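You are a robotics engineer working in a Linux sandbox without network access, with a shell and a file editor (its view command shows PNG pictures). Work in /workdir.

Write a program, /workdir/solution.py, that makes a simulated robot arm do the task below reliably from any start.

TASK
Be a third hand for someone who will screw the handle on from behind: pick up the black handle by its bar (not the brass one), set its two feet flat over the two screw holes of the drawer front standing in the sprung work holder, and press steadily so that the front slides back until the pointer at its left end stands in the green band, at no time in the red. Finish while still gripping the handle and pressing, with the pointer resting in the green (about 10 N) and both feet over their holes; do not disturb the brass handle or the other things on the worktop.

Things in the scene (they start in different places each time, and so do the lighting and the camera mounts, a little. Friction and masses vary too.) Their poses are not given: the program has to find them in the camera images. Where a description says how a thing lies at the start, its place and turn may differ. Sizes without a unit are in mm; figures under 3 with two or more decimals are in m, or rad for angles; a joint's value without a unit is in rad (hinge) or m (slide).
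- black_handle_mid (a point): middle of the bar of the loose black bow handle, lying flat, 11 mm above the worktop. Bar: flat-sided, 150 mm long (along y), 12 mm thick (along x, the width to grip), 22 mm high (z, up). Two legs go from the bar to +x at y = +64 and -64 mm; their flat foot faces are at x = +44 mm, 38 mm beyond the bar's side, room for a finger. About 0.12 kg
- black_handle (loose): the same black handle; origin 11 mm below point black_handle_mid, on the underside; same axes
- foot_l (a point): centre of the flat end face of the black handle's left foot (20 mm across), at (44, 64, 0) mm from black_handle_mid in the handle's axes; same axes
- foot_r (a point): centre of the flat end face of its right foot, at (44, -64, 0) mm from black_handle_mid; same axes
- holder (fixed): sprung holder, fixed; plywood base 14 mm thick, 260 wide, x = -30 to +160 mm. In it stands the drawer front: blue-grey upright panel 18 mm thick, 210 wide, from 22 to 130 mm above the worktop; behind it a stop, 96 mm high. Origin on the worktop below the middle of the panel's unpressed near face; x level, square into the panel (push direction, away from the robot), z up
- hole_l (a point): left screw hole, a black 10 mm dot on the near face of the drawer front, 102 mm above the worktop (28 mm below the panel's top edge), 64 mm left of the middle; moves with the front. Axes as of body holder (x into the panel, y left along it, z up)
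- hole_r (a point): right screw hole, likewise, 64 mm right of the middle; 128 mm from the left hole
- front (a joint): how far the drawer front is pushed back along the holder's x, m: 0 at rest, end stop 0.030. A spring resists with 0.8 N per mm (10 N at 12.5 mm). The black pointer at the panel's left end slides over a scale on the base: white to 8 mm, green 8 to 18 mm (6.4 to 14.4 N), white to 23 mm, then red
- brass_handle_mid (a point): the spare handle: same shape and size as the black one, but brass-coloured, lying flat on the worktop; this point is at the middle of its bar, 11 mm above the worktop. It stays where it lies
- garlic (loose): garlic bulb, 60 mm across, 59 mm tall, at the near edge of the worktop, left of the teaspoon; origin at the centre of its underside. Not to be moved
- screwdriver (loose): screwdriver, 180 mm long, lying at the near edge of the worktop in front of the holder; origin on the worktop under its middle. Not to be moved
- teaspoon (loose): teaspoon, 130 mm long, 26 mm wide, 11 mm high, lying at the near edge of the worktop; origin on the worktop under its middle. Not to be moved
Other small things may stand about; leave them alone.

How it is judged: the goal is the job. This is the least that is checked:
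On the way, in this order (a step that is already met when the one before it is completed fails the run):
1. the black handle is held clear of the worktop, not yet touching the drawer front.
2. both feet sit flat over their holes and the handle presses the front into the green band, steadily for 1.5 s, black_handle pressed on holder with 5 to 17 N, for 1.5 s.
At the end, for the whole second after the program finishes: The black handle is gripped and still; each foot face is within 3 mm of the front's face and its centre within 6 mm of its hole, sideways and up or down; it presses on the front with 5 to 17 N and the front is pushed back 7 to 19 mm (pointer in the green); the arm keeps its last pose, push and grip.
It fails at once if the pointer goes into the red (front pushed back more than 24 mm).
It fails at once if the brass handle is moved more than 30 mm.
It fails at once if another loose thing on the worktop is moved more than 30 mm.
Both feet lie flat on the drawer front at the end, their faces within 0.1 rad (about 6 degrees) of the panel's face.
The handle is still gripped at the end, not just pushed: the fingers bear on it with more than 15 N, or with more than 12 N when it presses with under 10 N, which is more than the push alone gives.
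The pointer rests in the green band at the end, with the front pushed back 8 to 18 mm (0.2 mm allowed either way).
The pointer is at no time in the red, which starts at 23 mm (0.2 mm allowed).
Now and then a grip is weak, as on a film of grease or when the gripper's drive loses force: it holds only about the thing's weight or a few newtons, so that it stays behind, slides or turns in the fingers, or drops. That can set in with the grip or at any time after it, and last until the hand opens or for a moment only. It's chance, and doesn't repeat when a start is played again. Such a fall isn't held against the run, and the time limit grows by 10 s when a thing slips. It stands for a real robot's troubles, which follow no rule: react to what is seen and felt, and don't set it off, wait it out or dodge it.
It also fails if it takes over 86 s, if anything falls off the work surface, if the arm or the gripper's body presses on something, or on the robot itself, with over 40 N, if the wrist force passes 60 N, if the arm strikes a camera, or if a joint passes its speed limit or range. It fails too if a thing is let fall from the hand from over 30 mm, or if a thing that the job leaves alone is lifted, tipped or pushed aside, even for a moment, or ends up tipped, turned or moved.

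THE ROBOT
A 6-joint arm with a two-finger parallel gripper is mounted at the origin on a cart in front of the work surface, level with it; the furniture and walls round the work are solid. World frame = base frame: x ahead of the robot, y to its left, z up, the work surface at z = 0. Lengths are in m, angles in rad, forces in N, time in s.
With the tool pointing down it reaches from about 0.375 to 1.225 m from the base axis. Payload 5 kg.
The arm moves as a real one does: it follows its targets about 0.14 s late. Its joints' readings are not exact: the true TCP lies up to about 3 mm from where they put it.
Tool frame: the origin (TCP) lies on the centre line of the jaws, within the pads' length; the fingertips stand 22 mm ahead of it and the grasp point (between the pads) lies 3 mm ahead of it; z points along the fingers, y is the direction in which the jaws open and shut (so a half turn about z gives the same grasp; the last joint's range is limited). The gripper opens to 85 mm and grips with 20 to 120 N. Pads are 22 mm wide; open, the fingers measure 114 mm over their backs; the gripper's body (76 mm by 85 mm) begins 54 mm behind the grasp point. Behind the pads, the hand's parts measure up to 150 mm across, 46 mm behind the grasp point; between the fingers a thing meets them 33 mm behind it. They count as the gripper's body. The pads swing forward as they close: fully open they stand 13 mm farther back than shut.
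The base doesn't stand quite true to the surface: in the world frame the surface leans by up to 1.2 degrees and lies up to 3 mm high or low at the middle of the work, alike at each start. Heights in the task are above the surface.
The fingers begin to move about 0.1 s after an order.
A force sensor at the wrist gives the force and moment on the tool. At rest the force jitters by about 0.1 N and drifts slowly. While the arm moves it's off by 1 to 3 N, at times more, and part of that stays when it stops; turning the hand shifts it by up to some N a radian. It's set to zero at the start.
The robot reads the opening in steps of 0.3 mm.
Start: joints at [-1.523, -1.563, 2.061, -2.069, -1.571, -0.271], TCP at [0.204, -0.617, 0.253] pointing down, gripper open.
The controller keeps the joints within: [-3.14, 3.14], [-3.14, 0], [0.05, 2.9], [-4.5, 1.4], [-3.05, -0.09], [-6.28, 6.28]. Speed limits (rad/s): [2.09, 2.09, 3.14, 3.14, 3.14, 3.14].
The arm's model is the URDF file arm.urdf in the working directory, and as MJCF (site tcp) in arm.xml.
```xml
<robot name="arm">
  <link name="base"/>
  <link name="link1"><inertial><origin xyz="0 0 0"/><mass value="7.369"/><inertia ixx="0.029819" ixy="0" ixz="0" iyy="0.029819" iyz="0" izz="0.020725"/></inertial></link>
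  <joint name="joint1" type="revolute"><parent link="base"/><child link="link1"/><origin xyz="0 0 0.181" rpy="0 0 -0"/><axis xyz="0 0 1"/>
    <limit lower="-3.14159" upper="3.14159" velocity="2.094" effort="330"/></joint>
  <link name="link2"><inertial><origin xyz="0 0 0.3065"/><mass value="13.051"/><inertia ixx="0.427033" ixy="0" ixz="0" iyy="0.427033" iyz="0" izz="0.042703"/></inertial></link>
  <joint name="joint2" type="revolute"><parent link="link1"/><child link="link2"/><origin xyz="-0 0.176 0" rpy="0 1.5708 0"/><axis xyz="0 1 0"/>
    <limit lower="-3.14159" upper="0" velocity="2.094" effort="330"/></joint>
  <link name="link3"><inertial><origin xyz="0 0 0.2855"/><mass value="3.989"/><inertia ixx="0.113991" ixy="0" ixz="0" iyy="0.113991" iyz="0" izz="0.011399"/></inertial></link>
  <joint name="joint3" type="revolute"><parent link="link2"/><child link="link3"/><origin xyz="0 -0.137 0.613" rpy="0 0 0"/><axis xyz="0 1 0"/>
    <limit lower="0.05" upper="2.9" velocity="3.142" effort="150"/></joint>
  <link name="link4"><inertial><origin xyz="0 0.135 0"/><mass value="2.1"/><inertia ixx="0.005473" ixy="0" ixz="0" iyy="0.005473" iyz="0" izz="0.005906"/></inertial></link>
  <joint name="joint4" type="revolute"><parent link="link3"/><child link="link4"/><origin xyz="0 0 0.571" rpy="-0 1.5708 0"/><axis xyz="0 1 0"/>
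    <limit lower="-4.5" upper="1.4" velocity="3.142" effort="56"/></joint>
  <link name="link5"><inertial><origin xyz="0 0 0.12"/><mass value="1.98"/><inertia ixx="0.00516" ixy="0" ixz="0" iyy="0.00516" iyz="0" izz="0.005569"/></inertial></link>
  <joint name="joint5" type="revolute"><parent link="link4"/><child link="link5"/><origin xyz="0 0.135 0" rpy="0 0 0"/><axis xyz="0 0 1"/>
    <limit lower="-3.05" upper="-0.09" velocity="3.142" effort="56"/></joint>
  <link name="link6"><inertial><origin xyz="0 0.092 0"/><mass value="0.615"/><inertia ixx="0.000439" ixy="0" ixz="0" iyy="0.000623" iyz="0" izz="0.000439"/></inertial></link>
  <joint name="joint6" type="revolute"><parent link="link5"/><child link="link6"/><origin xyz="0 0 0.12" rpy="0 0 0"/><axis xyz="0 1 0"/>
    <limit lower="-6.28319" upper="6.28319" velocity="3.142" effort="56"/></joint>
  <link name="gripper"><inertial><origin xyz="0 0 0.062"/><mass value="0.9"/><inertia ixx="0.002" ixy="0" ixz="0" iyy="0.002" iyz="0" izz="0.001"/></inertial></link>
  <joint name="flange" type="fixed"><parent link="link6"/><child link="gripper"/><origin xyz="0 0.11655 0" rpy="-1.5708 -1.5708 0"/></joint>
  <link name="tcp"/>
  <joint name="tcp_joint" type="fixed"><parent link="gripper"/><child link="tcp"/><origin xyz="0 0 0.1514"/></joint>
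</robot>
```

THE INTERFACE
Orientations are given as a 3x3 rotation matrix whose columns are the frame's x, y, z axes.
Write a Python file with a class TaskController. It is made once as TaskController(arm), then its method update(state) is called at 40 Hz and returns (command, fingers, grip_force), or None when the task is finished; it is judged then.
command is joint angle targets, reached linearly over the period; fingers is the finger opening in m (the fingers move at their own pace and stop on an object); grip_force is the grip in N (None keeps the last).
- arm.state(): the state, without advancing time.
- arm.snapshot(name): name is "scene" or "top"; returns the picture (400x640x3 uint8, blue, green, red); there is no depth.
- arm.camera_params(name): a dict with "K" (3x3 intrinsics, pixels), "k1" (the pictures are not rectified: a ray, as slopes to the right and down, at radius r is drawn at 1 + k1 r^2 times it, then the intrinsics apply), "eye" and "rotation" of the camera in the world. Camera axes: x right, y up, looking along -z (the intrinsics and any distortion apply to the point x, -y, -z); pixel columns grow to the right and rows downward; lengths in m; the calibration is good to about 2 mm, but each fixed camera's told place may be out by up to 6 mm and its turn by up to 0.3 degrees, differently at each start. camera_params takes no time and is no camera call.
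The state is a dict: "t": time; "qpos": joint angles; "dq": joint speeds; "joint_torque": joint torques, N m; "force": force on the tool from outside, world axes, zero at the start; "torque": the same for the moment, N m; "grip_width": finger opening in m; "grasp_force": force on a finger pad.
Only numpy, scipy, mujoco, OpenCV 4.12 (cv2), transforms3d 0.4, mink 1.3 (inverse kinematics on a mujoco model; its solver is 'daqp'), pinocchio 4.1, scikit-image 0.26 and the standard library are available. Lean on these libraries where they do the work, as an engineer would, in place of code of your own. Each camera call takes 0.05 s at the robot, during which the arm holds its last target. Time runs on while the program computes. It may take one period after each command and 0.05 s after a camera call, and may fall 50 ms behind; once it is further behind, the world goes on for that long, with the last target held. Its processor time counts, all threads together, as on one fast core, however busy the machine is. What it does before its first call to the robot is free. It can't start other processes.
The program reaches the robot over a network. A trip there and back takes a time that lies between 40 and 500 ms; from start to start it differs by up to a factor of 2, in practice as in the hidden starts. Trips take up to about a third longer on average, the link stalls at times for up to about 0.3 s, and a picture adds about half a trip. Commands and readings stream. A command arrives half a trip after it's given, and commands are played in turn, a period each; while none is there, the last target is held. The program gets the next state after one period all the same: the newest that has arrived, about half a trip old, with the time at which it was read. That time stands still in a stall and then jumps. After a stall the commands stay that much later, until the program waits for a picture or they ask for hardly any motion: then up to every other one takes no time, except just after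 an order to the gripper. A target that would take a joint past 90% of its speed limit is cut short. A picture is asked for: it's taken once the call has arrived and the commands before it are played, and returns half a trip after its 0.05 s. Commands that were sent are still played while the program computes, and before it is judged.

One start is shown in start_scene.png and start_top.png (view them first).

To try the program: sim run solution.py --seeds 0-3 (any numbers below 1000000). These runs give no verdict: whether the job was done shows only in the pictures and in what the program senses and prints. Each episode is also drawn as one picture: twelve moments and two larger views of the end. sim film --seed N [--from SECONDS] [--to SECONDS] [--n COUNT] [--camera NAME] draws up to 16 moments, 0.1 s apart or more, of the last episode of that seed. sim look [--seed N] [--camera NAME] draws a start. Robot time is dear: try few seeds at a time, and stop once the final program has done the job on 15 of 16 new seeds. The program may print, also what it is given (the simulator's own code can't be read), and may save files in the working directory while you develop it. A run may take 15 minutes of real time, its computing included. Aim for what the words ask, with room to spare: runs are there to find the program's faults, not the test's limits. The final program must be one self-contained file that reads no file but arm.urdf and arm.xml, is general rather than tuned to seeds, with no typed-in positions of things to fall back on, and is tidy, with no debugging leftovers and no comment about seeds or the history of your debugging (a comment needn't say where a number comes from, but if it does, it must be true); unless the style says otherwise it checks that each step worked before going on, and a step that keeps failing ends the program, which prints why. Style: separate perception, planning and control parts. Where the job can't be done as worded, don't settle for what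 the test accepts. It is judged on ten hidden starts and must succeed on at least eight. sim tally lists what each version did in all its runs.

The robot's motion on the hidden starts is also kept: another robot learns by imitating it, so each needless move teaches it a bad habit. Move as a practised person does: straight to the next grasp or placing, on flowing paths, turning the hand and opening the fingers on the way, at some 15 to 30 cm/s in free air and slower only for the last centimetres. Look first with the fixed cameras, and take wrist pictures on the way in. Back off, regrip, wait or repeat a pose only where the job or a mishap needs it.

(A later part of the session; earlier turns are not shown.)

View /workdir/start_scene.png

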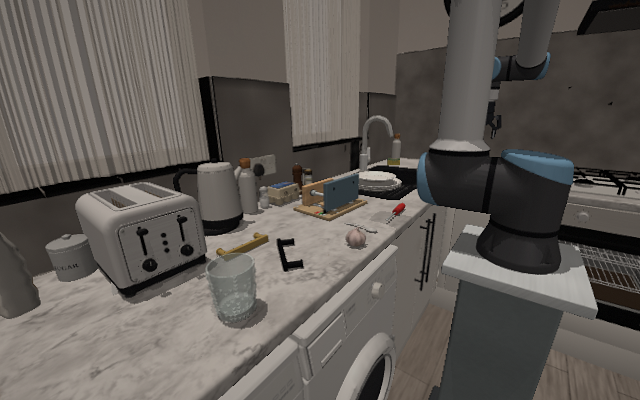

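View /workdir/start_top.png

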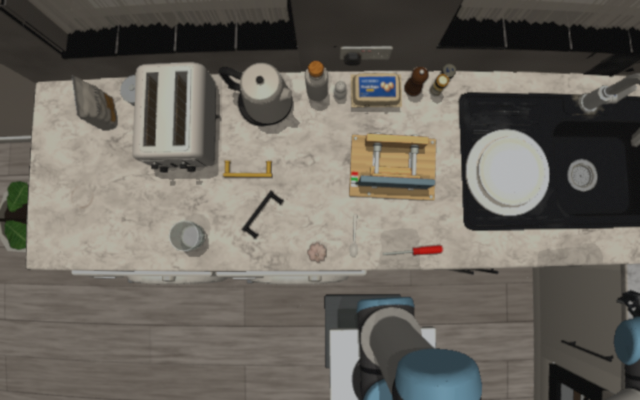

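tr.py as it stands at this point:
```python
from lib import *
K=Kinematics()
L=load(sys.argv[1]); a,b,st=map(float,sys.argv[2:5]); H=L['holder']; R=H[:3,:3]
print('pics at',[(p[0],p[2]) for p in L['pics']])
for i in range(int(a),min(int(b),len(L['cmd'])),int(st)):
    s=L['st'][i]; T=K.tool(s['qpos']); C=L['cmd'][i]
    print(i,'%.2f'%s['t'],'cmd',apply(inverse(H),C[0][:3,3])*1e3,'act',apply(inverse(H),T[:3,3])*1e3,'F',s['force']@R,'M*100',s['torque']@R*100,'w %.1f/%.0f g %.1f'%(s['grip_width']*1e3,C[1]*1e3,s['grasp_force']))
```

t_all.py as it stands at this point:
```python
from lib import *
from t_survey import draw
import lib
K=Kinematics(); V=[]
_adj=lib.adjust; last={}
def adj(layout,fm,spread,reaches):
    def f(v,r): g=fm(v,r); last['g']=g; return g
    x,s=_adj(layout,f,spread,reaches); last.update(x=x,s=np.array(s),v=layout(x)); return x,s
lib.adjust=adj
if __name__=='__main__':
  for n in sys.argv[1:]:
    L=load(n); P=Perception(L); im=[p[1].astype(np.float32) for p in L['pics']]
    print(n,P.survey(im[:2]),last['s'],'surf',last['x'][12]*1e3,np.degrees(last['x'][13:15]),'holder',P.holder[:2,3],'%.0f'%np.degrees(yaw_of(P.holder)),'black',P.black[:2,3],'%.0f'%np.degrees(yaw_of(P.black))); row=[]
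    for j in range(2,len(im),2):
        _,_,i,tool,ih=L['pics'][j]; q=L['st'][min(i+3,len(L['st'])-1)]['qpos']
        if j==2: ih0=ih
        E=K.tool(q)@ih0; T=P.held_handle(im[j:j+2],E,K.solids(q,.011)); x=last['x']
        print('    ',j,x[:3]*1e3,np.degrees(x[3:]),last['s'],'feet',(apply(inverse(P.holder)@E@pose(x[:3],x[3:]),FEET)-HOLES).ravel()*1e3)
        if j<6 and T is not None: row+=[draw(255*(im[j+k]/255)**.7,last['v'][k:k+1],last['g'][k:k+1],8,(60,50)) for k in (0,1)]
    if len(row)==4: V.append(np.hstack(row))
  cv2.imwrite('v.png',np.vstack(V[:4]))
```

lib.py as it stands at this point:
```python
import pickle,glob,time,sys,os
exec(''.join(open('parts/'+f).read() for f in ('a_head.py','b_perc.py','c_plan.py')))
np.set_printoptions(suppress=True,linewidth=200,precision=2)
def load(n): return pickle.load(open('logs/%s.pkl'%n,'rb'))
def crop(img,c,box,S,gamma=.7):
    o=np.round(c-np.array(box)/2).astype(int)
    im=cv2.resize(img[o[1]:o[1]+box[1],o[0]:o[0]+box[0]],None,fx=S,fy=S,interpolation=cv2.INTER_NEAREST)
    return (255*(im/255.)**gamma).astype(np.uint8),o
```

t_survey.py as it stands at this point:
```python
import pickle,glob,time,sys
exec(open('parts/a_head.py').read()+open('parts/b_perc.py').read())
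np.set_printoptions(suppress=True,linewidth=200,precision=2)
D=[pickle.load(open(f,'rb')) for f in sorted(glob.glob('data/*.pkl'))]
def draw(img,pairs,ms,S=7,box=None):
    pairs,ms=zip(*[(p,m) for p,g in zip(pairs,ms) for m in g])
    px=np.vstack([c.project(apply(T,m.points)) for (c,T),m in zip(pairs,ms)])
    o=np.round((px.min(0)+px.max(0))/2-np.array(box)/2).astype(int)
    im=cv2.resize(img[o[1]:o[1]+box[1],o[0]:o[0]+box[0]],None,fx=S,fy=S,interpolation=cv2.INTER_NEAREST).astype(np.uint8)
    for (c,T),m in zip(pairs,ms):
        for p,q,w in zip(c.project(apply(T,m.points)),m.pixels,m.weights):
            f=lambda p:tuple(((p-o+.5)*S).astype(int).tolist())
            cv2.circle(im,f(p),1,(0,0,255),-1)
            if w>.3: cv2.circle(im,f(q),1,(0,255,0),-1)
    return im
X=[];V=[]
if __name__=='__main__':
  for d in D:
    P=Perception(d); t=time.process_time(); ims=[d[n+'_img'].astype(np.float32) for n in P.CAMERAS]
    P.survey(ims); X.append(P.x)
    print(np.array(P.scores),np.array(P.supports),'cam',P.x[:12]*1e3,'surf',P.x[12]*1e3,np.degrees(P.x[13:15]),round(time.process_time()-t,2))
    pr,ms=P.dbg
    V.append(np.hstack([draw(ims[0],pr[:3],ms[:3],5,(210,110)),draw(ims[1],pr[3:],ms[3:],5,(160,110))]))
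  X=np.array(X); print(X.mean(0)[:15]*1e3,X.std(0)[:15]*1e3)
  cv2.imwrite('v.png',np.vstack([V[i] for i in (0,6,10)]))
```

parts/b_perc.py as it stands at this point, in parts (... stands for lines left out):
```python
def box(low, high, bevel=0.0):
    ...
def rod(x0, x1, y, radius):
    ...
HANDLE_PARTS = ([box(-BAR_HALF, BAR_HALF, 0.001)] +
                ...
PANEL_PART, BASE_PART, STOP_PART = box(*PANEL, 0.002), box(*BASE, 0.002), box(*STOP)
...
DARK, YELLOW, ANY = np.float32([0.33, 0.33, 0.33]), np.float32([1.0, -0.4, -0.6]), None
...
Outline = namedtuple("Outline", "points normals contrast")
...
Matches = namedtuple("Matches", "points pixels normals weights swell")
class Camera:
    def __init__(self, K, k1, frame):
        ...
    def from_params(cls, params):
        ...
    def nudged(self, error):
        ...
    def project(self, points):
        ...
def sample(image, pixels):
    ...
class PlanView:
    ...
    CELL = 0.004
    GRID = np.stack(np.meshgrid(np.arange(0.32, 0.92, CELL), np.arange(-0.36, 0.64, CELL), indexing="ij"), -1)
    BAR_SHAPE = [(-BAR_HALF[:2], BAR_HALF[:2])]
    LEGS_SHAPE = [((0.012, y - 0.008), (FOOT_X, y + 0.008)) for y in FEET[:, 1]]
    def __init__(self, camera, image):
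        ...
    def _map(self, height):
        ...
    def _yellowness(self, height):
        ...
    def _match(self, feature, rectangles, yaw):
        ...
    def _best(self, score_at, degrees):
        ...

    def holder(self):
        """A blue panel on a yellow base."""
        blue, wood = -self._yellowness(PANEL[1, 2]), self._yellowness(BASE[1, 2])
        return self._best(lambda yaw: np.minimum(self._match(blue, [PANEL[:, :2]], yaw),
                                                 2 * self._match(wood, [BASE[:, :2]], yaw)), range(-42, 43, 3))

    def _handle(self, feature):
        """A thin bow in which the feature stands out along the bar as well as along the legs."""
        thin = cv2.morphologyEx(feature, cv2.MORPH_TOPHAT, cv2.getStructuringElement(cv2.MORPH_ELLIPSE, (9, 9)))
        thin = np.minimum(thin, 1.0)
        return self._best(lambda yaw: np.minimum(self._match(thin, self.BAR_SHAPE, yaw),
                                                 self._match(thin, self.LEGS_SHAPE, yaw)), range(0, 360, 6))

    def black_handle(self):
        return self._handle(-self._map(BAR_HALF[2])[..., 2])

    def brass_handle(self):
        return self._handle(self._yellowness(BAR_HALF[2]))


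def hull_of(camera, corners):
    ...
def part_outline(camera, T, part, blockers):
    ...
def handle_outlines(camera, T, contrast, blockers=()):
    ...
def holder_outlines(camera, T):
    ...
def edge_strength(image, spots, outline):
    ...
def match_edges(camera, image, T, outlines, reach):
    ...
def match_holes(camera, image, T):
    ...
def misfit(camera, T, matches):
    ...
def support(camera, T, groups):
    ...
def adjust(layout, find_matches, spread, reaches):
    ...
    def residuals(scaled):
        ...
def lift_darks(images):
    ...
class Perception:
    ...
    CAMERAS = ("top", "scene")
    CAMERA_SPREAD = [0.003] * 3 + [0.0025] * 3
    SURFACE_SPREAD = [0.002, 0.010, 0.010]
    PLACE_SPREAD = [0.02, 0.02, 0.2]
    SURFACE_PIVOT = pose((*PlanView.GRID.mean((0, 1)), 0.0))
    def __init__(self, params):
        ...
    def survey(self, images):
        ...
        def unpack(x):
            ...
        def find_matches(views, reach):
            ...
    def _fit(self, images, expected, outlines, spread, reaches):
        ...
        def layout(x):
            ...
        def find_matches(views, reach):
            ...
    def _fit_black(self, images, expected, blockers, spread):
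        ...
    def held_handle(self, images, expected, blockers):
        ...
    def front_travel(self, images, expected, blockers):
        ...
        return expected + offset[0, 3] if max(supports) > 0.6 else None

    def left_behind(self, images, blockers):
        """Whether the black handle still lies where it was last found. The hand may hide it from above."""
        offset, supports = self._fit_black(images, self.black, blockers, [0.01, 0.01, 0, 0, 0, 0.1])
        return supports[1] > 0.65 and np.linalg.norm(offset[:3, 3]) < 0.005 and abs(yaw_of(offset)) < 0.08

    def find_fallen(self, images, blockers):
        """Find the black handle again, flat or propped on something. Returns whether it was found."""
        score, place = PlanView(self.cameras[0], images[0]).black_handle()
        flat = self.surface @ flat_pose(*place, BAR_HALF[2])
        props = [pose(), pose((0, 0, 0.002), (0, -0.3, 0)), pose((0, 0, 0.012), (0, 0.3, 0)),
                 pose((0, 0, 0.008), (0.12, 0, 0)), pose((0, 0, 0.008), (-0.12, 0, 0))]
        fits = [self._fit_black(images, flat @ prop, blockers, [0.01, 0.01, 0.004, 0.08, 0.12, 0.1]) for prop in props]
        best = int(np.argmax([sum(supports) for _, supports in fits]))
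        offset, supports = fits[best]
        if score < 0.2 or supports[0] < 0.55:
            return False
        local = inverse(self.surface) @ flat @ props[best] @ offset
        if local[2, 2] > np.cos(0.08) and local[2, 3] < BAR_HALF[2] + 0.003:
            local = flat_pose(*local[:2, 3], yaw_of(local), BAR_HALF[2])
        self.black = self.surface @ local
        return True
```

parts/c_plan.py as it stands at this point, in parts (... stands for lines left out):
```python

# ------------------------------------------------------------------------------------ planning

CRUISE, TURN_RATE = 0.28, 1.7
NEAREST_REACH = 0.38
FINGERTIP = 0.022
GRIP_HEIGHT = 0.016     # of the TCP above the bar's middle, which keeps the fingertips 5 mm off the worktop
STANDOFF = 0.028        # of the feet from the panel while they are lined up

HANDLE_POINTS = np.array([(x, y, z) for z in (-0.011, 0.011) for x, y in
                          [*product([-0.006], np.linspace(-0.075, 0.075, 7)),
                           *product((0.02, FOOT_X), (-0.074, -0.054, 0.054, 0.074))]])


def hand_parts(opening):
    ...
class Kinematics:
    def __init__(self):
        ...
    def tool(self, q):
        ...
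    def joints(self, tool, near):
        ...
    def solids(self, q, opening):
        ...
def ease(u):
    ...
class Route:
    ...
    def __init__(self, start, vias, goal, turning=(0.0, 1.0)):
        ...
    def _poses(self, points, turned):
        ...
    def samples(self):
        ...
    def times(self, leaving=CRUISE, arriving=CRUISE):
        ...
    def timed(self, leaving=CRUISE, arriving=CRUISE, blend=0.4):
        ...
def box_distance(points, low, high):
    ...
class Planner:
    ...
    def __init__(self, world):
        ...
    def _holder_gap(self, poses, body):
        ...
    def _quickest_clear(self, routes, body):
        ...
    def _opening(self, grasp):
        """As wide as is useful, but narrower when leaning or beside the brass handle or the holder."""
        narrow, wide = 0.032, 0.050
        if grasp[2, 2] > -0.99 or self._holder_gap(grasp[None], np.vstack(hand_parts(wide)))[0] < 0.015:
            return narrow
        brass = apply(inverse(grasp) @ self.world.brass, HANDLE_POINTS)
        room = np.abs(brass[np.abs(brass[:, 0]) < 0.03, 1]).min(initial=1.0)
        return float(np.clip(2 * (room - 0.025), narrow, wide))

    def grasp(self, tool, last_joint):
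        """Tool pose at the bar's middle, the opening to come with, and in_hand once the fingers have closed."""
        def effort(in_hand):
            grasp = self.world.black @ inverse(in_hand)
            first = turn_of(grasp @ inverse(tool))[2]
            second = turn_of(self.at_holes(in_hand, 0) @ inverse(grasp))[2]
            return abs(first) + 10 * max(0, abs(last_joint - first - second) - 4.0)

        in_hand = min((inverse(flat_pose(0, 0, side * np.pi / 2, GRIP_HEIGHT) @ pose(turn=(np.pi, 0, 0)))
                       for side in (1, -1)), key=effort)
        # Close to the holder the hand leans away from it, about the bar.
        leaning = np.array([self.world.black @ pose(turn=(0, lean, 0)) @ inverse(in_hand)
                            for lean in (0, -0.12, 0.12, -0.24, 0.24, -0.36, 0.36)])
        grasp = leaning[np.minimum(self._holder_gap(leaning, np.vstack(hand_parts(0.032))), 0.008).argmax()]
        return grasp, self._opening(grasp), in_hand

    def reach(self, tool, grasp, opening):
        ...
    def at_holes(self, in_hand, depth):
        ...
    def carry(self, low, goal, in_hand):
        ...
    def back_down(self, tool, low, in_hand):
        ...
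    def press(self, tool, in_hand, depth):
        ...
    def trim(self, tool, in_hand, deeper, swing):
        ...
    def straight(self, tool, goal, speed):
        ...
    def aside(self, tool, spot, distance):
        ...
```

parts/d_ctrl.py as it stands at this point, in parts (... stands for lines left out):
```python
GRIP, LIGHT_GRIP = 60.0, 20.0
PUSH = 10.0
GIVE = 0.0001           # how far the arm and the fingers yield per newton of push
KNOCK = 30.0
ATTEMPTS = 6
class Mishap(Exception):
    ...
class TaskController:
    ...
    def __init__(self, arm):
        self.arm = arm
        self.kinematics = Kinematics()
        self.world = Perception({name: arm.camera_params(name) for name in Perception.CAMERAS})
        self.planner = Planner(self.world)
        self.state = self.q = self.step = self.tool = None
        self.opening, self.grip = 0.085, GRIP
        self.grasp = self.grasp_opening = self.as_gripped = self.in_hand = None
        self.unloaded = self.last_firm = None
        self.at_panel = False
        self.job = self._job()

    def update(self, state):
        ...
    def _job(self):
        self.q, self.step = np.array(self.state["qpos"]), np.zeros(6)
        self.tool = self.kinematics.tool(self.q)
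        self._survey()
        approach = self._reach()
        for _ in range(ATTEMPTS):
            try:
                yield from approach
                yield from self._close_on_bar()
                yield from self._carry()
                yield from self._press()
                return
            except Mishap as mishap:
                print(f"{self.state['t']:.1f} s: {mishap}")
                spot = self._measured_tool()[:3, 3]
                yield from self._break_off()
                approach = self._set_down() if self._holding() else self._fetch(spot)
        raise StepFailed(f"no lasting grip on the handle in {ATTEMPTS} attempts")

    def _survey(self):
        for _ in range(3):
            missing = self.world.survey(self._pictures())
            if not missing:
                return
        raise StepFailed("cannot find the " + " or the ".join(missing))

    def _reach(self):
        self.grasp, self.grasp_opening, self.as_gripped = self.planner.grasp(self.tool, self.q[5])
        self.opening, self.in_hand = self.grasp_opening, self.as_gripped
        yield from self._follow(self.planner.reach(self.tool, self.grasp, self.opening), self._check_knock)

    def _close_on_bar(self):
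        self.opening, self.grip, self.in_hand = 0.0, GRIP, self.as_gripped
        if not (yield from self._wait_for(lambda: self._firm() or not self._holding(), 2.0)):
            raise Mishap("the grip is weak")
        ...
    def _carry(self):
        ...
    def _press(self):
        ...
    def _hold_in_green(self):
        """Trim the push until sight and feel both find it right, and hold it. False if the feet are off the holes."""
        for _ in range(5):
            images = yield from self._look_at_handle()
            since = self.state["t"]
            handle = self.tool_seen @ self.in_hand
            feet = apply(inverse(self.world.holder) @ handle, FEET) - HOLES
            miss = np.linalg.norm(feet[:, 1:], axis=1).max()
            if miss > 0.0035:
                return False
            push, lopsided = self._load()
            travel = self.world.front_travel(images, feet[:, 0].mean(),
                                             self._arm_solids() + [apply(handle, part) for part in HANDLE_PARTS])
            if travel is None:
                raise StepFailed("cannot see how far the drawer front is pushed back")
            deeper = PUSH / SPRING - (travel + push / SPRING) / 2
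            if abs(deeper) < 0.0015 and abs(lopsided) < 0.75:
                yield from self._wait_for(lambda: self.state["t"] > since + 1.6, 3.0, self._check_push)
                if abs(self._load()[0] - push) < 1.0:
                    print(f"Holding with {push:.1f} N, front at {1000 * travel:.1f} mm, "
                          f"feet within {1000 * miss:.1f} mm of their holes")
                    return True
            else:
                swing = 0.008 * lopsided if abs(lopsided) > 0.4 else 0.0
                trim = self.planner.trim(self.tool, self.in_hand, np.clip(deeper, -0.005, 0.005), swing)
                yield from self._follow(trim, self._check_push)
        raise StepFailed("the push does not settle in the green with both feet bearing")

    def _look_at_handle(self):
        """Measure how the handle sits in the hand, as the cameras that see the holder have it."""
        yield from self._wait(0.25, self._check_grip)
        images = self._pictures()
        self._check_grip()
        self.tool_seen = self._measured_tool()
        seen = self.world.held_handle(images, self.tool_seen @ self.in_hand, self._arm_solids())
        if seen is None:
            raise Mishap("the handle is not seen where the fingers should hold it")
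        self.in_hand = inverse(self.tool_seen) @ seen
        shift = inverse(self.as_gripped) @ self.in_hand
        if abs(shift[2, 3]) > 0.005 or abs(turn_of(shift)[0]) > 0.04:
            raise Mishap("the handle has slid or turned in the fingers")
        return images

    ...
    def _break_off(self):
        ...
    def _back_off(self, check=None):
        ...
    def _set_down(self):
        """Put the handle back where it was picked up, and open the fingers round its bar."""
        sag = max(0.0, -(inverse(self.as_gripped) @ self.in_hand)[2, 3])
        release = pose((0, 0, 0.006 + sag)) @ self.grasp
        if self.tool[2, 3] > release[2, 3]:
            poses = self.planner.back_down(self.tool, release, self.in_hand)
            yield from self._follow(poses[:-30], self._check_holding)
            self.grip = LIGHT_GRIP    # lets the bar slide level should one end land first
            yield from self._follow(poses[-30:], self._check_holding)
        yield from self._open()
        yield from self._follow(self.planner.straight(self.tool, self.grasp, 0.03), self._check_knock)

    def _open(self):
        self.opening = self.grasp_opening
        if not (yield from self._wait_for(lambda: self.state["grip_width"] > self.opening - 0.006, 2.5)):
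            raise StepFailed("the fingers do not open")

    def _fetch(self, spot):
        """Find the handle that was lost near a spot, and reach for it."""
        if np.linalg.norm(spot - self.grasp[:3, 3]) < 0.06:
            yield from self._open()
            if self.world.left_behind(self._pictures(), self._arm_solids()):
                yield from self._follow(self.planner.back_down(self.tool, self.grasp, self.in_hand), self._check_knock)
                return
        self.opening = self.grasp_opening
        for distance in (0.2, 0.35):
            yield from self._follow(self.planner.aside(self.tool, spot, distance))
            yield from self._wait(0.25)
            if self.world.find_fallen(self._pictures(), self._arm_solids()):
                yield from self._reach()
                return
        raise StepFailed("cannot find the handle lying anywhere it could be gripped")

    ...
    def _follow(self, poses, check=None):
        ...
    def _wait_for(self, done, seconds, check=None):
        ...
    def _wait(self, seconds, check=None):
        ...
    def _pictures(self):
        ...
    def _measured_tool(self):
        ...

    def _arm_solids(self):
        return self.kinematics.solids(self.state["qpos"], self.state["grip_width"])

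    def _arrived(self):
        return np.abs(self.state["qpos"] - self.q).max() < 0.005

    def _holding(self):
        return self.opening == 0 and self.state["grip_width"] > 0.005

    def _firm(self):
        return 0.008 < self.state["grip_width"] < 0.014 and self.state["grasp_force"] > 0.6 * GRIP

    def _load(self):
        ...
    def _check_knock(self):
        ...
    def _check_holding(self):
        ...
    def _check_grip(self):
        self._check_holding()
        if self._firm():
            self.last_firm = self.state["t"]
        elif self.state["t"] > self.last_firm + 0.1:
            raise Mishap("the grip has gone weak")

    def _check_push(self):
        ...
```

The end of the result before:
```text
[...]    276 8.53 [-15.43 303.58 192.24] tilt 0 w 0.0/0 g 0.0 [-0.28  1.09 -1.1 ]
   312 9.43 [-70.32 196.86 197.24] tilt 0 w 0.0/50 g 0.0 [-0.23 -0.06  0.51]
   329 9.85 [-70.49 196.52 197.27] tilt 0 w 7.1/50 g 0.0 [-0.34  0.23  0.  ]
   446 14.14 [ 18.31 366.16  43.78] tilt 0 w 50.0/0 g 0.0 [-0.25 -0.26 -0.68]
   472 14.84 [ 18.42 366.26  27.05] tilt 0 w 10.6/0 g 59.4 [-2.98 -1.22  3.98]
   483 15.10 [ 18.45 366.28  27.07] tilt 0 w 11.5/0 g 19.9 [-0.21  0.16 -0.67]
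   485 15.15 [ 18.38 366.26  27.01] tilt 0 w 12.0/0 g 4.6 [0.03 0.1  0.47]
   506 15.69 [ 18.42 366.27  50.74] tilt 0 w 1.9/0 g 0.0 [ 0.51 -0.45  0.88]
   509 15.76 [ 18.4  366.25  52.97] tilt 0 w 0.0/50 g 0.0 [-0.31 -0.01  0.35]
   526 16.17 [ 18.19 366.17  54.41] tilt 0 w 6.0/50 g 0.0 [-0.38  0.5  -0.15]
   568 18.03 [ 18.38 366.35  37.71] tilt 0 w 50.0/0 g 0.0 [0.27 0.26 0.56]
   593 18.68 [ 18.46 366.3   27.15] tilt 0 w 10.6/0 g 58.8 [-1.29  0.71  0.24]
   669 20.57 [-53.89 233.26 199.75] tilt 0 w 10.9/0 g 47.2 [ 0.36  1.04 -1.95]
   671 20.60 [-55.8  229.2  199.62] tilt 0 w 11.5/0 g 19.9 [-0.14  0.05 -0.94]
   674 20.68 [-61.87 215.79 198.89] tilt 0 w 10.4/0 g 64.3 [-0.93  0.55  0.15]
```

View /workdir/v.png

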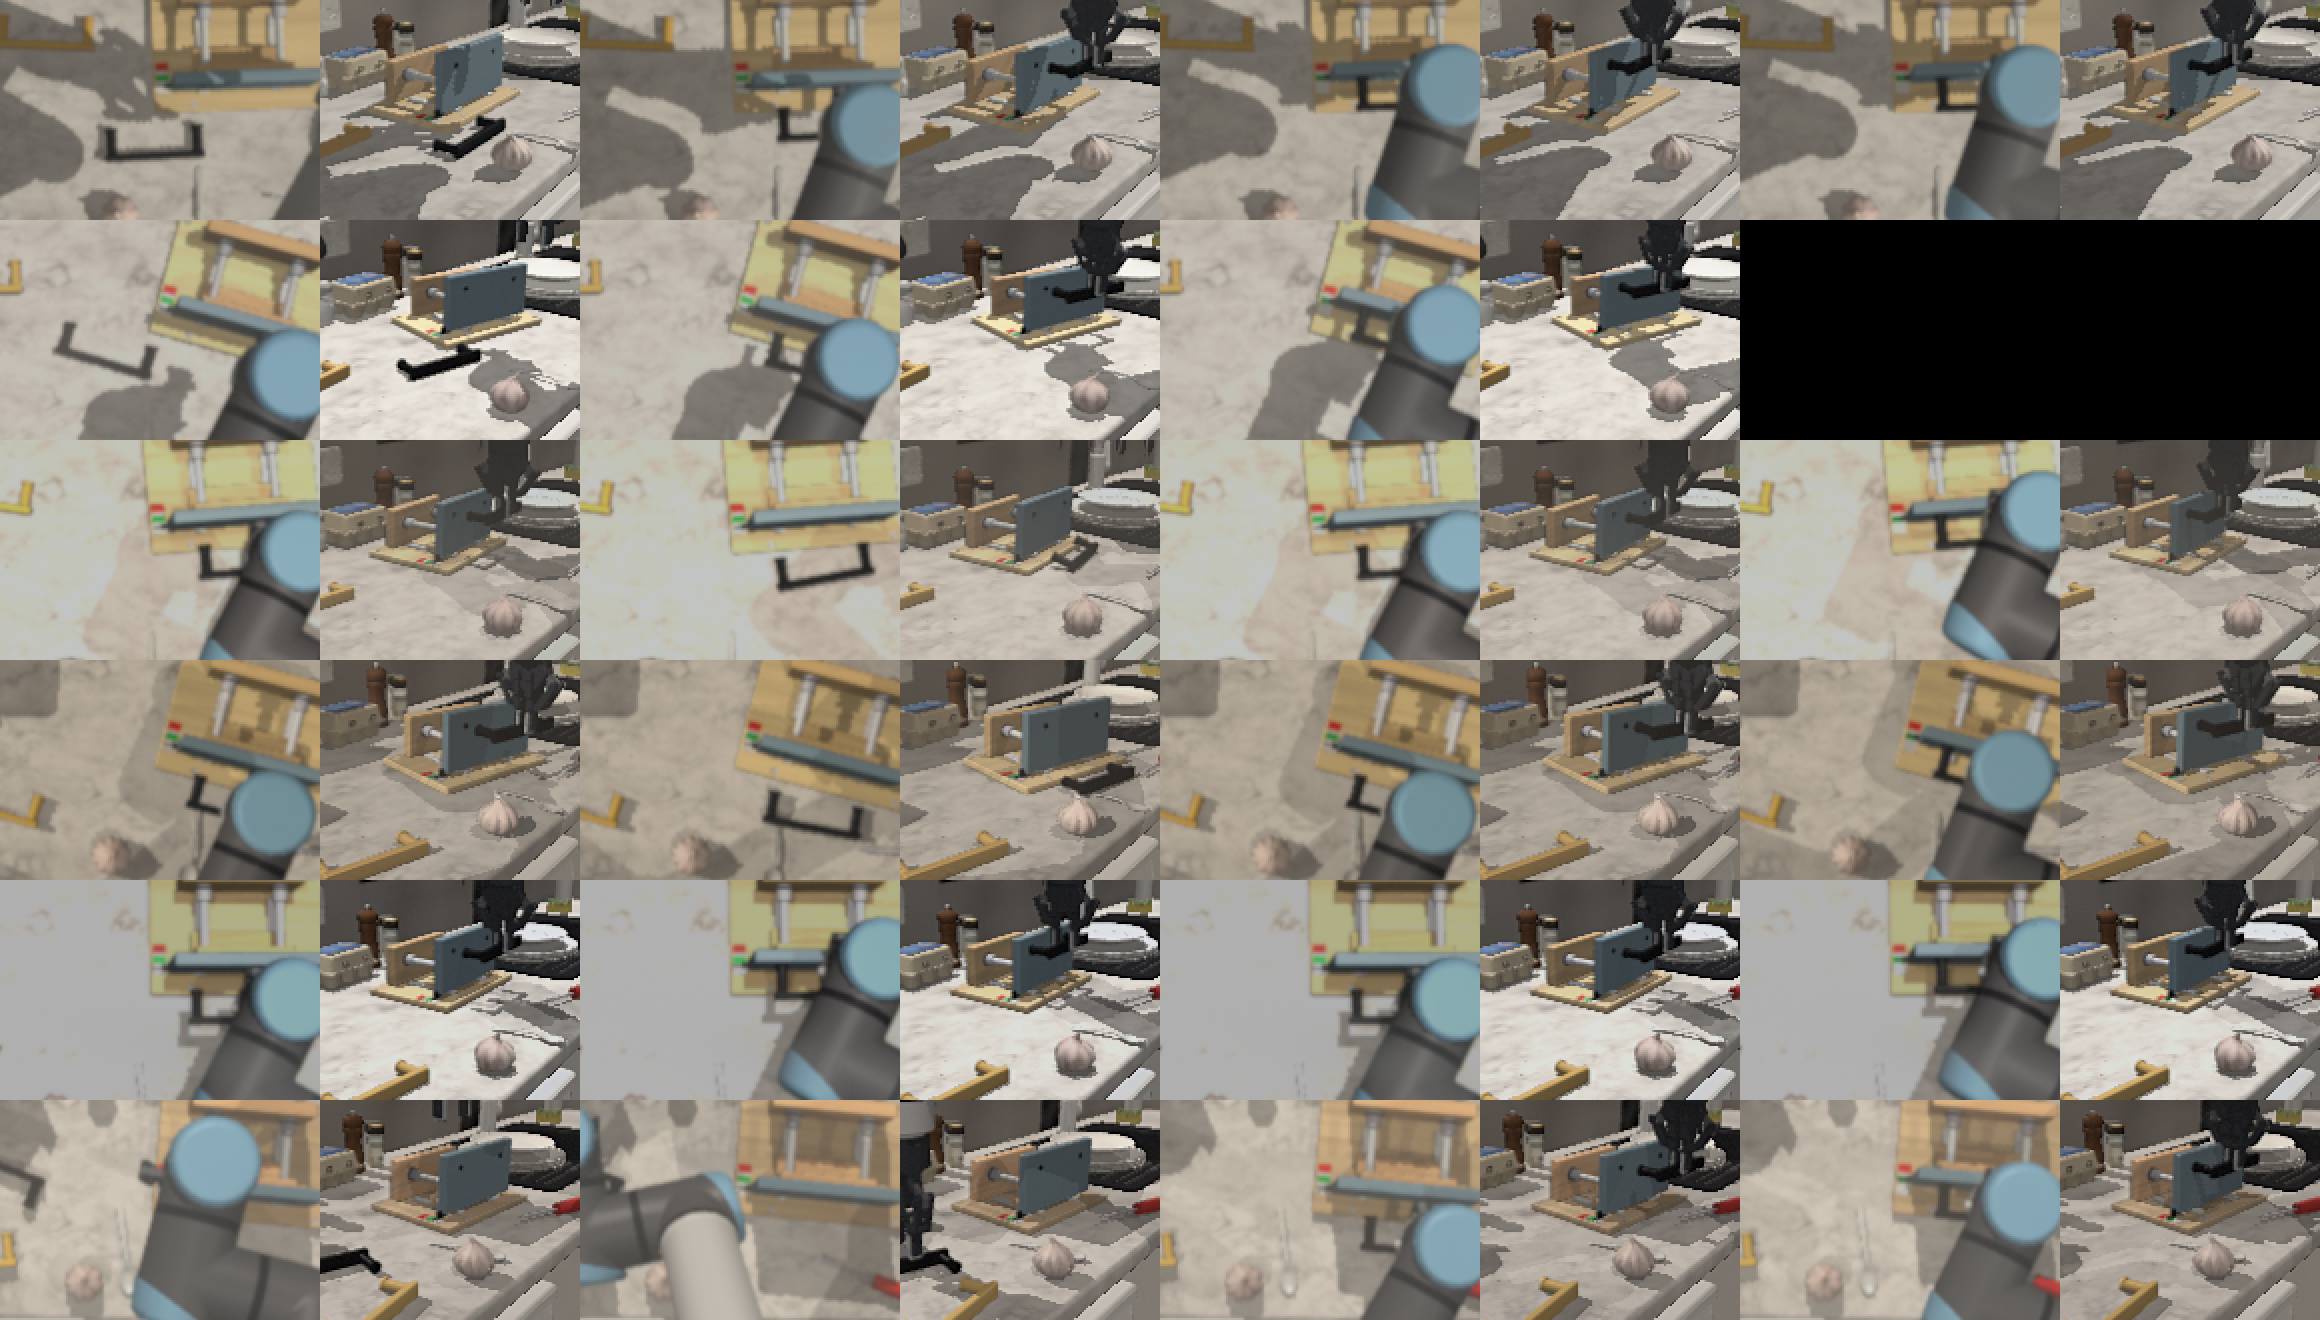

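```bash
cd /workdir; python tr.py 821ef 636 730 6 | cut -c1-170; cat > t5.py <<'E'
from t_all import *
L=load(sys.argv[1]); P=Perception(L); im=[p[1].astype(np.float32) for p in L['pics']]; P.survey(im[:2]); row=[]
ih0=L['pics'][int(sys.argv[2])][4]
for j in map(int,sys.argv[2:]):
    _,_,i,tool,ih=L['pics'][j]; q=L['st'][i]['qpos']; E=K.tool(q)@ih; T=P.held_handle(im[j:j+2],E,K.solids(q,.011)); x=last['x']
    sh=inverse(ih0)@ih@pose(x[:3],x[3:])
    print(j,x[:3]*1e3,np.degrees(x[3:]),last['s'],'total',sh[:3,3]*1e3,np.degrees(turn_of(sh)))
    row.append(np.hstack([draw(255*(im[j+k]/255)**.7,last['v'][k:k+1],last['g'][k:k+1],12,(60,44)) for k in (0,1)]))
cv2.imwrite('v.png',np.vstack(row))
E
python t5.py 821ef 6 8; python t5.py 821ef 10 12;python t5.py 821ef 6 8 >/dev/null
```

View /workdir/v.png

```text
pics at [('top', 1), ('scene', 1), ('top', 304), ('scene', 304), ('top', 468), ('scene', 468), ('top', 640), ('scene', 640), ('top', 712), ('scene', 712), ('top', 979), (
636 21.73 cmd [-72.  -0. 118.] act [-84.11  -4.82 110.3 ] F [-0.09 -0.35 -0.51] M*100 [-1.79  5.2  -1.72] w 10.6/0 g 59.8
642 23.36 cmd [-71.93   0.   117.98] act [-72.1    0.02 117.91] F [-0.15 -0.51 -1.28] M*100 [-1.38  0.36 -0.58] w 10.6/0 g 59.8
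648 23.47 cmd [-69.66   0.14 117.3 ] act [-72.1    0.01 117.91] F [-0.22 -0.4  -1.43] M*100 [-1.09  1.9  -1.52] w 10.6/0 g 59.8
654 23.65 cmd [-62.09   0.48 115.61] act [-72.1    0.01 117.91] F [-0.35 -0.25 -1.44] M*100 [-0.98  1.91 -0.13] w 10.6/0 g 59.8
660 23.82 cmd [-51.08   0.66 114.75] act [-72.1    0.01 117.91] F [-0.33 -0.41 -1.26] M*100 [ 0.04  1.83 -1.01] w 10.6/0 g 59.8
666 23.95 cmd [-42.11   0.67 114.7 ] act [-72.04   0.01 117.89] F [-0.43 -0.55 -1.35] M*100 [-0.14  3.34 -1.45] w 10.6/0 g 59.8
672 24.06 cmd [-36.39   0.67 114.7 ] act [-71.29   0.07 117.65] F [-0.53 -0.68 -1.06] M*100 [-2.3   4.89 -0.82] w 10.6/0 g 59.8
678 24.18 cmd [-32.78   0.67 114.7 ] act [-68.16   0.22 116.8 ] F [ 0.24 -0.27 -0.92] M*100 [-1.46  8.91 -0.1 ] w 10.6/0 g 59.8
684 24.32 cmd [-30.51   0.67 114.7 ] act [-60.7    0.47 115.49] F [ 0.2  -0.45 -1.14] M*100 [ 5.41  3.45 -0.83] w 10.6/0 g 59.8
690 24.51 cmd [-29.14   0.67 114.7 ] act [-48.28   0.66 114.75] F [ 1.07 -0.65 -1.16] M*100 [ 7.1  -2.89 -0.99] w 10.6/0 g 59.8
696 24.69 cmd [-28.71   0.67 114.7 ] act [-40.78   0.68 114.57] F [-1.99 -0.5   0.03] M*100 [ 1.95 55.6   0.8 ] w 10.6/0 g 60.0
702 24.85 cmd [-28.69   0.67 114.7 ] act [-35.88   0.7  114.51] F [-5.45 -0.52  1.58] M*100 [  6.05 139.61  -3.3 ] w 10.6/0 g 60.3
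708 24.93 cmd [-28.69   0.67 114.7 ] act [-33.99   0.71 114.43] F [-7.08 -0.61  2.7 ] M*100 [  4.18 174.76  -3.89] w 10.6/0 g 60.5
714 26.72 cmd [-28.69   0.67 114.7 ] act [-29.34   0.73 114.33] F [-10.31  -0.47   5.69] M*100 [ -1.19 259.83  -8.65] w 10.6/0 g 60.8
720 26.86 cmd [-28.7    0.67 114.7 ] act [-29.34   0.73 114.33] F [-10.43  -0.52   5.53] M*100 [ -1.41 259.49  -8.61] w 10.6/0 g 60.8
726 27.00 cmd [-29.78   0.67 114.7 ] act [-29.35   0.73 114.33] F [-10.49  -0.57   5.62] M*100 [ -2.01 259.59  -7.61] w 10.6/0 g 60.8
6 [-1.82 -0.15  3.29] [ 2.06 -0.17  0.04] [0.78 0.86] total [-1.82 -0.15  3.29] [ 2.06 -0.17  0.04]
8 [ 1.16  0.21 -0.75] [ 0.26 -0.09 -0.04] [0.77 0.94] total [-0.61  0.02  2.54] [ 2.33 -0.25 -0.  ]
10 [-1.97 -0.55 -1.78] [ 1.12 -0.11  0.01] [0.69 0.91] total [-1.97 -0.55 -1.78] [ 1.12 -0.11  0.01]
12 [ 1.47  0.02 -0.25] [-0.26 -0.12  0.  ] [0.79 0.94] total [-0.43 -0.56 -2.1 ] [ 0.87 -0.23 -0.  ]
```

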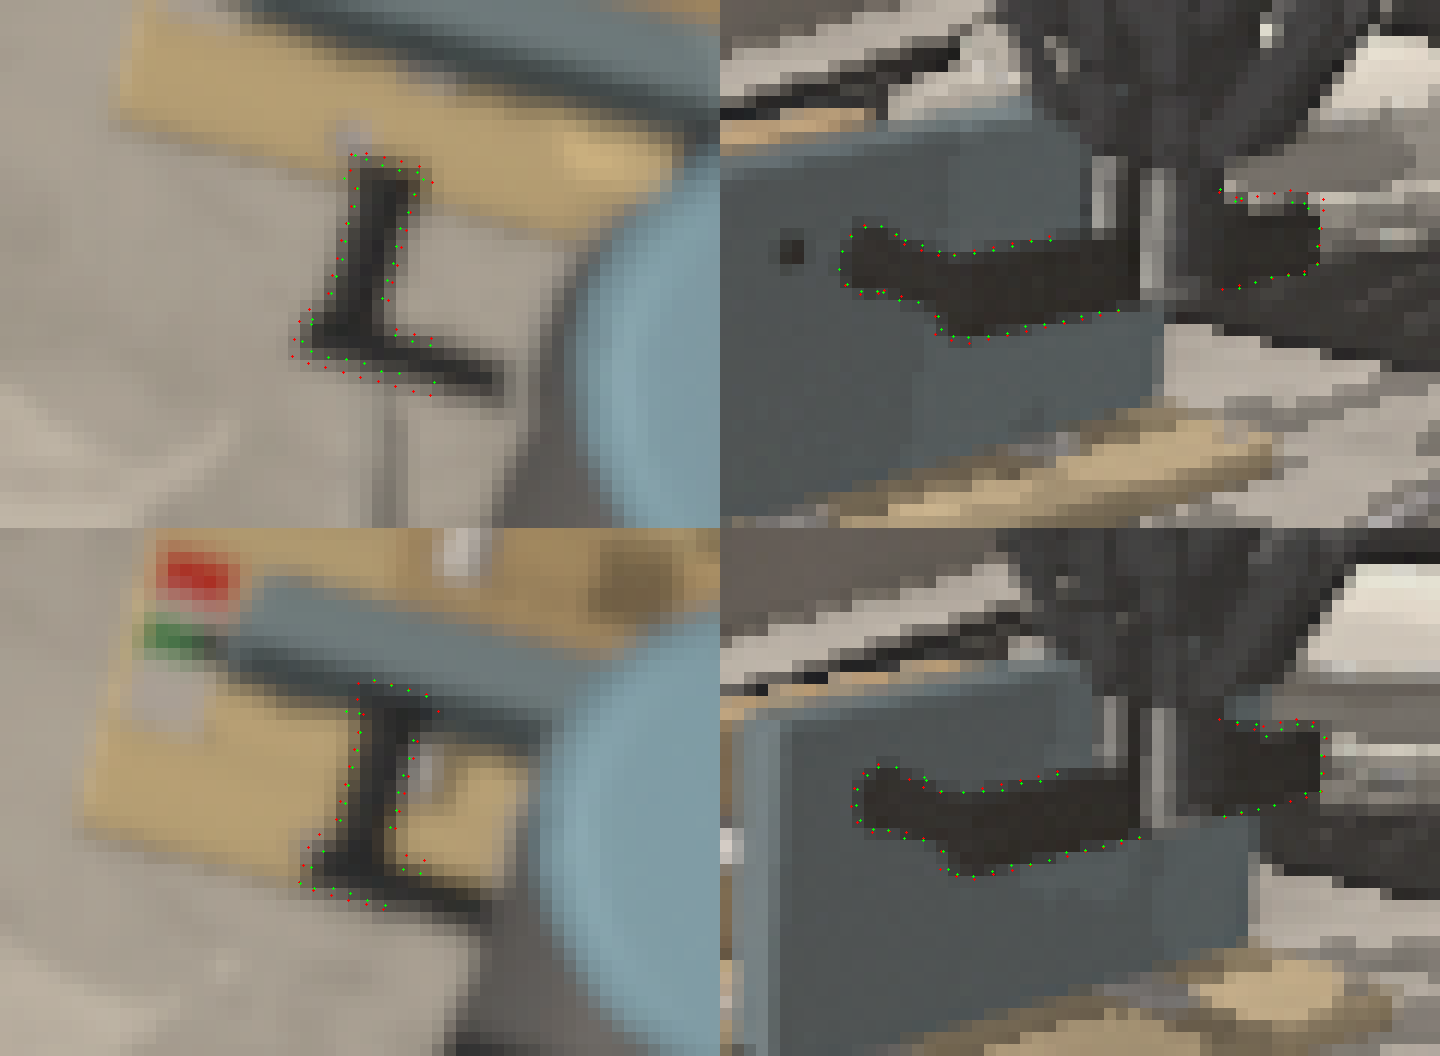

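```bash
cd /workdir; cat > t_drop.py <<'E'
import mujoco,numpy as np,collections
rng=np.random.default_rng(0); res=collections.Counter(); far=[]
for k in range(300):
    h=rng.uniform(.03,.19); grease=k%2; mu=rng.uniform(.003,.012) if grease else rng.uniform(.3,.9); f=60 if grease else rng.uniform(.3,1.0)*.6/mu
    y0=rng.normal()*.004
    pad=lambda s:f'<body pos="{s*.010} 0 {h+.0127}"><joint name="s{s}" type="slide" axis="{-s} 0 0" damping="{f/.06}" armature="1" range="-.02 .006"/><geom type="box" size=".004 .011 .0187" mass=".03" friction="{mu}" priority="1" condim="3" solref=".004 1" contype="2" conaffinity="0"/></body>'
    legs=''.join(f'<geom type="cylinder" fromto=".006 {y} 0 .04 {y} 0" size=".007"/><geom type="cylinder" fromto=".04 {y} 0 .044 {y} 0" size=".01"/>' for y in(.064,-.064))
    m=mujoco.MjModel.from_xml_string(f'<mujoco><option timestep=".001" cone="elliptic" impratio="10" integrator="implicitfast"/><default><geom density="2300" friction="{rng.uniform(.4,.9)}" conaffinity="3" solref=".008 1"/></default><worldbody><geom type="plane" size="1 1 1" conaffinity="1"/>{pad(1)}{pad(-1)}<body pos="0 {y0} {h}"><freejoint/><geom type="box" size=".006 .075 .011"/>{legs}</body></worldbody></mujoco>')
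    d=mujoco.MjData(m); d.qfrc_applied[:2]=f; v=rng.uniform(0,.28)*np.array([np.cos(a:=rng.uniform(0,6.3)),np.sin(a)]); kicked=False
    for i in range(4000):
        mujoco.mj_step(m,d)
        if not kicked and d.qpos[4]<h-.022: d.qvel[2:4]+=v; kicked=True
    R=d.xmat[3].reshape(3,3)
    res[('grease' if grease else 'drive','held' if not kicked else 'flat' if abs(R[2,2])>.9 else 'feet' if R[2,0]<-.9 else 'back' if R[2,0]>.9 else 'other')]+=1; far.append(np.linalg.norm(d.qpos[2:4]))
print(res,np.percentile(far,[50,90,100]))
E
python t_drop.py
```

```text
Counter({('grease', 'flat'): 143, ('drive', 'flat'): 140, ('drive', 'held'): 7, ('grease', 'held'): 4, ('drive', 'back'): 3, ('grease', 'back'): 2, ('grease', 'other'): 1}) [0.01046442 0.03157785 0.13617076]
```

```bash
cd /workdir; python - <<'E'
s=open('parts/b_perc.py').read()
s=s.replace('''    def _handle(self, feature):''','''    def _handle(self, feature, region=True):''')
s=s.replace("thin = np.minimum(thin, 1.0)","thin = np.minimum(thin, 1.0) * region")
s=s.replace('''    def black_handle(self):
        return self._handle(-self._map(BAR_HALF[2])[..., 2])''','''    def black_handle(self, near=None):
        region = near is None or np.linalg.norm(self.GRID - near[:2], axis=-1) < 0.3
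        return self._handle(-self._map(BAR_HALF[2])[..., 2], region)''')
s=s.replace('''def find_fallen(self, images, blockers):
        """Find the black handle again, flat''','''def find_fallen(self, images, blockers, near):
        """Find the black handle again near a spot, flat''')
s=s.replace("images[0]).black_handle()\n        flat","images[0]).black_handle(near)\n        flat")
s=s.replace("if score < 0.2 or supports[0] < 0.55:","if score < 0.25 or supports[0] < 0.6 or supports[1] < 0.3:")
open('parts/b_perc.py','w').write(s)

s=open('parts/c_plan.py').read()
s=s.replace("STANDOFF = 0.028  ","NARROW, WIDE = 0.034, 0.050     # finger openings for the approach\nSTANDOFF = 0.028  ")
s=s.replace('''        """As wide as is useful, but narrower when leaning or beside the brass handle or the holder."""
        narrow, wide = 0.032, 0.050
        if grasp[2, 2] > -0.99 or self._holder_gap(grasp[None], np.vstack(hand_parts(wide)))[0] < 0.015:
            return narrow
''','''        """As wide as is useful, but narrower beside the holder or the brass handle."""
        if self._holder_gap(grasp[None], np.vstack(hand_parts(WIDE)))[0] < 0.015:
            return NARROW
''').replace("narrow, wide))","NARROW, WIDE))").replace("hand_parts(0.032)","hand_parts(NARROW)")
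open('parts/c_plan.py','w').write(s)

s=open('parts/d_ctrl.py').read()
s=s.replace('''    def _reach(self):
        self.grasp, self.grasp_opening, self.as_gripped = self.planner.grasp(self.tool, self.q[5])
        self.opening, self.in_hand = self.grasp_opening, self.as_gripped
''','''    def _reach(self, widest):
        self.grasp, opening, self.as_gripped = self.planner.grasp(self.tool, self.q[5])
        self.opening = self.grasp_opening = min(opening, widest)
        self.in_hand = self.as_gripped
''').replace("approach = self._reach()","approach = self._reach(WIDE)")
s=s.replace('''self._arm_solids()):
                yield from self._reach()''','''self._arm_solids(), spot):
                yield from self._reach(NARROW)    # it may have fallen among other things''')
s=s.replace("        self.opening = self.grasp_opening\n        for distance","        self.opening = NARROW\n        for distance")
s=s.replace('''        self.in_hand = inverse(self.tool_seen) @ seen
        shift = inverse(self.as_gripped) @ self.in_hand
        if abs(shift[2, 3]) > 0.005 or abs(turn_of(shift)[0]) > 0.04:
''','''        shift = inverse(self.tool_seen @ self.in_hand) @ seen
        self.in_hand = inverse(self.tool_seen) @ seen
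        if abs(shift[2, 3]) > 0.005 or abs(turn_of(shift)[0]) > 0.04 or self._sag() > 0.007:
''')
s=s.replace('''        sag = max(0.0, -(inverse(self.as_gripped) @ self.in_hand)[2, 3])
        release = pose((0, 0, 0.006 + sag))''','''        release = pose((0, 0, 0.006 + self._sag()))''')
s=s.replace('''    def _holding(self):''','''    def _sag(self):
        """How far the bar was last seen to have slid towards the fingertips."""
        return max(0.0, -(inverse(self.as_gripped) @ self.in_hand)[2, 3])

    def _holding(self):''')
s=s.replace("> 0.6 * GRIP","> 0.85 * GRIP")
s=s.replace('''        elif self.state["t"] > self.last_firm + 0.1:
            raise''','''            return
        self.last_weak = self.state["t"]
        if self.last_weak > self.last_firm + 0.2:
            raise''')
s=s.replace("        self.unloaded = self.last_firm = None\n","        self.tool_seen = self.unloaded = None\n        self.last_firm = self.last_weak = 0.0\n")
s=s.replace("if abs(self._load()[0] - push) < 1.0:","if self.last_weak < since and abs(self._load()[0] - push) < 1.0:")
s=s.replace('''        images = self._pictures()
        self._check_grip()
''','''        images = self._pictures()
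        self.last_firm = self.state["t"]
        self._check_grip()
''') if False else s
open('parts/d_ctrl.py','w').write(s)
E
cat > t_plan.py <<'E'
from lib import *
from types import SimpleNamespace as NS
rng=np.random.default_rng(1); K=Kinematics(); q0=np.array([-1.523,-1.563,2.061,-2.069,-1.571,-.271]); lim=np.array([2.09,2.09,3.14,3.14,3.14,3.14]); out=[]
while len(out)<150:
    W=NS(holder=flat_pose(rng.uniform(.47,.63),rng.uniform(-.09,.1),rng.uniform(-.32,.32)),black=flat_pose(rng.uniform(.46,.64),rng.uniform(.22,.45),rng.uniform(-3.14,3.14),.011),brass=flat_pose(2,2,0))
    if box_distance(apply(inverse(W.holder)@W.black,HANDLE_POINTS),*BASE).min()<.025: continue
    P=Planner(W); T=K.tool(q0); g,o,ih=P.grasp(T,q0[5]); A=P.reach(T,g,o); t=time.process_time(); B=P.carry(g,P.at_holes(ih,-STANDOFF),ih); t=time.process_time()-t
    Q=[q0]
    for X in [*A,*B]: Q.append(K.joints(X,Q[-1]))
    Q=np.array(Q); sp=(abs(np.diff(Q,axis=0))/PERIOD/lim).max()
    body=np.vstack(hand_parts(.012)+[apply(ih,HANDLE_POINTS)]); ln=lambda A:np.linalg.norm(np.diff(A[:,:3,3],axis=0),axis=1).sum()
    moved=np.linalg.norm(B[:,:2,3]-B[0,:2,3],axis=1)
    low=B[(moved>.02)|(abs(np.array([turn_of(b@inverse(g))[2] for b in B]))>.2),2,3].min()-.027
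    out.append([len(A)*PERIOD,len(B)*PERIOD,ln(B)/np.linalg.norm(B[0,:3,3]-B[-1,:3,3]),B[:,2,3].max()*1e3,P._holder_gap(A,np.vstack(hand_parts(o))).min()*1e3,P._holder_gap(B,body).min()*1e3,np.linalg.norm(np.r_[A,B][:,:2,3],axis=1).min(),sp,abs(Q[:,5]).max(),low*1e3,np.degrees(np.arccos(-g[2,2].clip(-1,1))),t,np.linalg.norm(K.tool(Q[-1])-B[-1])*1e3])
print('tA tB ratio zmax gapA gapB rmin speed q6 low lean cpu ikerr'); print(np.percentile(out,[0,10,50,75,90,100],axis=0))
E
OMP_NUM_THREADS=1 python t_plan.py
```

```text
tA tB ratio zmax gapA gapB rmin speed q6 low lean cpu ikerr
[[  4.28   1.85   1.11 125.62  14.61  16.91   0.38   0.31   0.96  76.32   0.     0.01   0.  ]
 [  4.48   2.23   1.14 126.16  33.49  24.78   0.38   0.35   1.37  77.04   0.     0.01   0.  ]
 [  4.75   2.61   1.22 126.37  61.39  28.     0.4    0.45   2.05  83.45   0.     0.01   0.  ]
 [  4.93   2.85   1.34 126.44  96.9   28.     0.42   0.67   3.86  89.48   0.     0.02   0.  ]
 [  5.05   3.12   1.46 201.5  125.83  28.     0.43   0.7    4.43  91.     0.     0.02   0.  ]
 [  5.18   3.6    1.76 239.31 190.13  28.     0.46   0.74   4.88  91.     0.     0.02   0.  ]]
```

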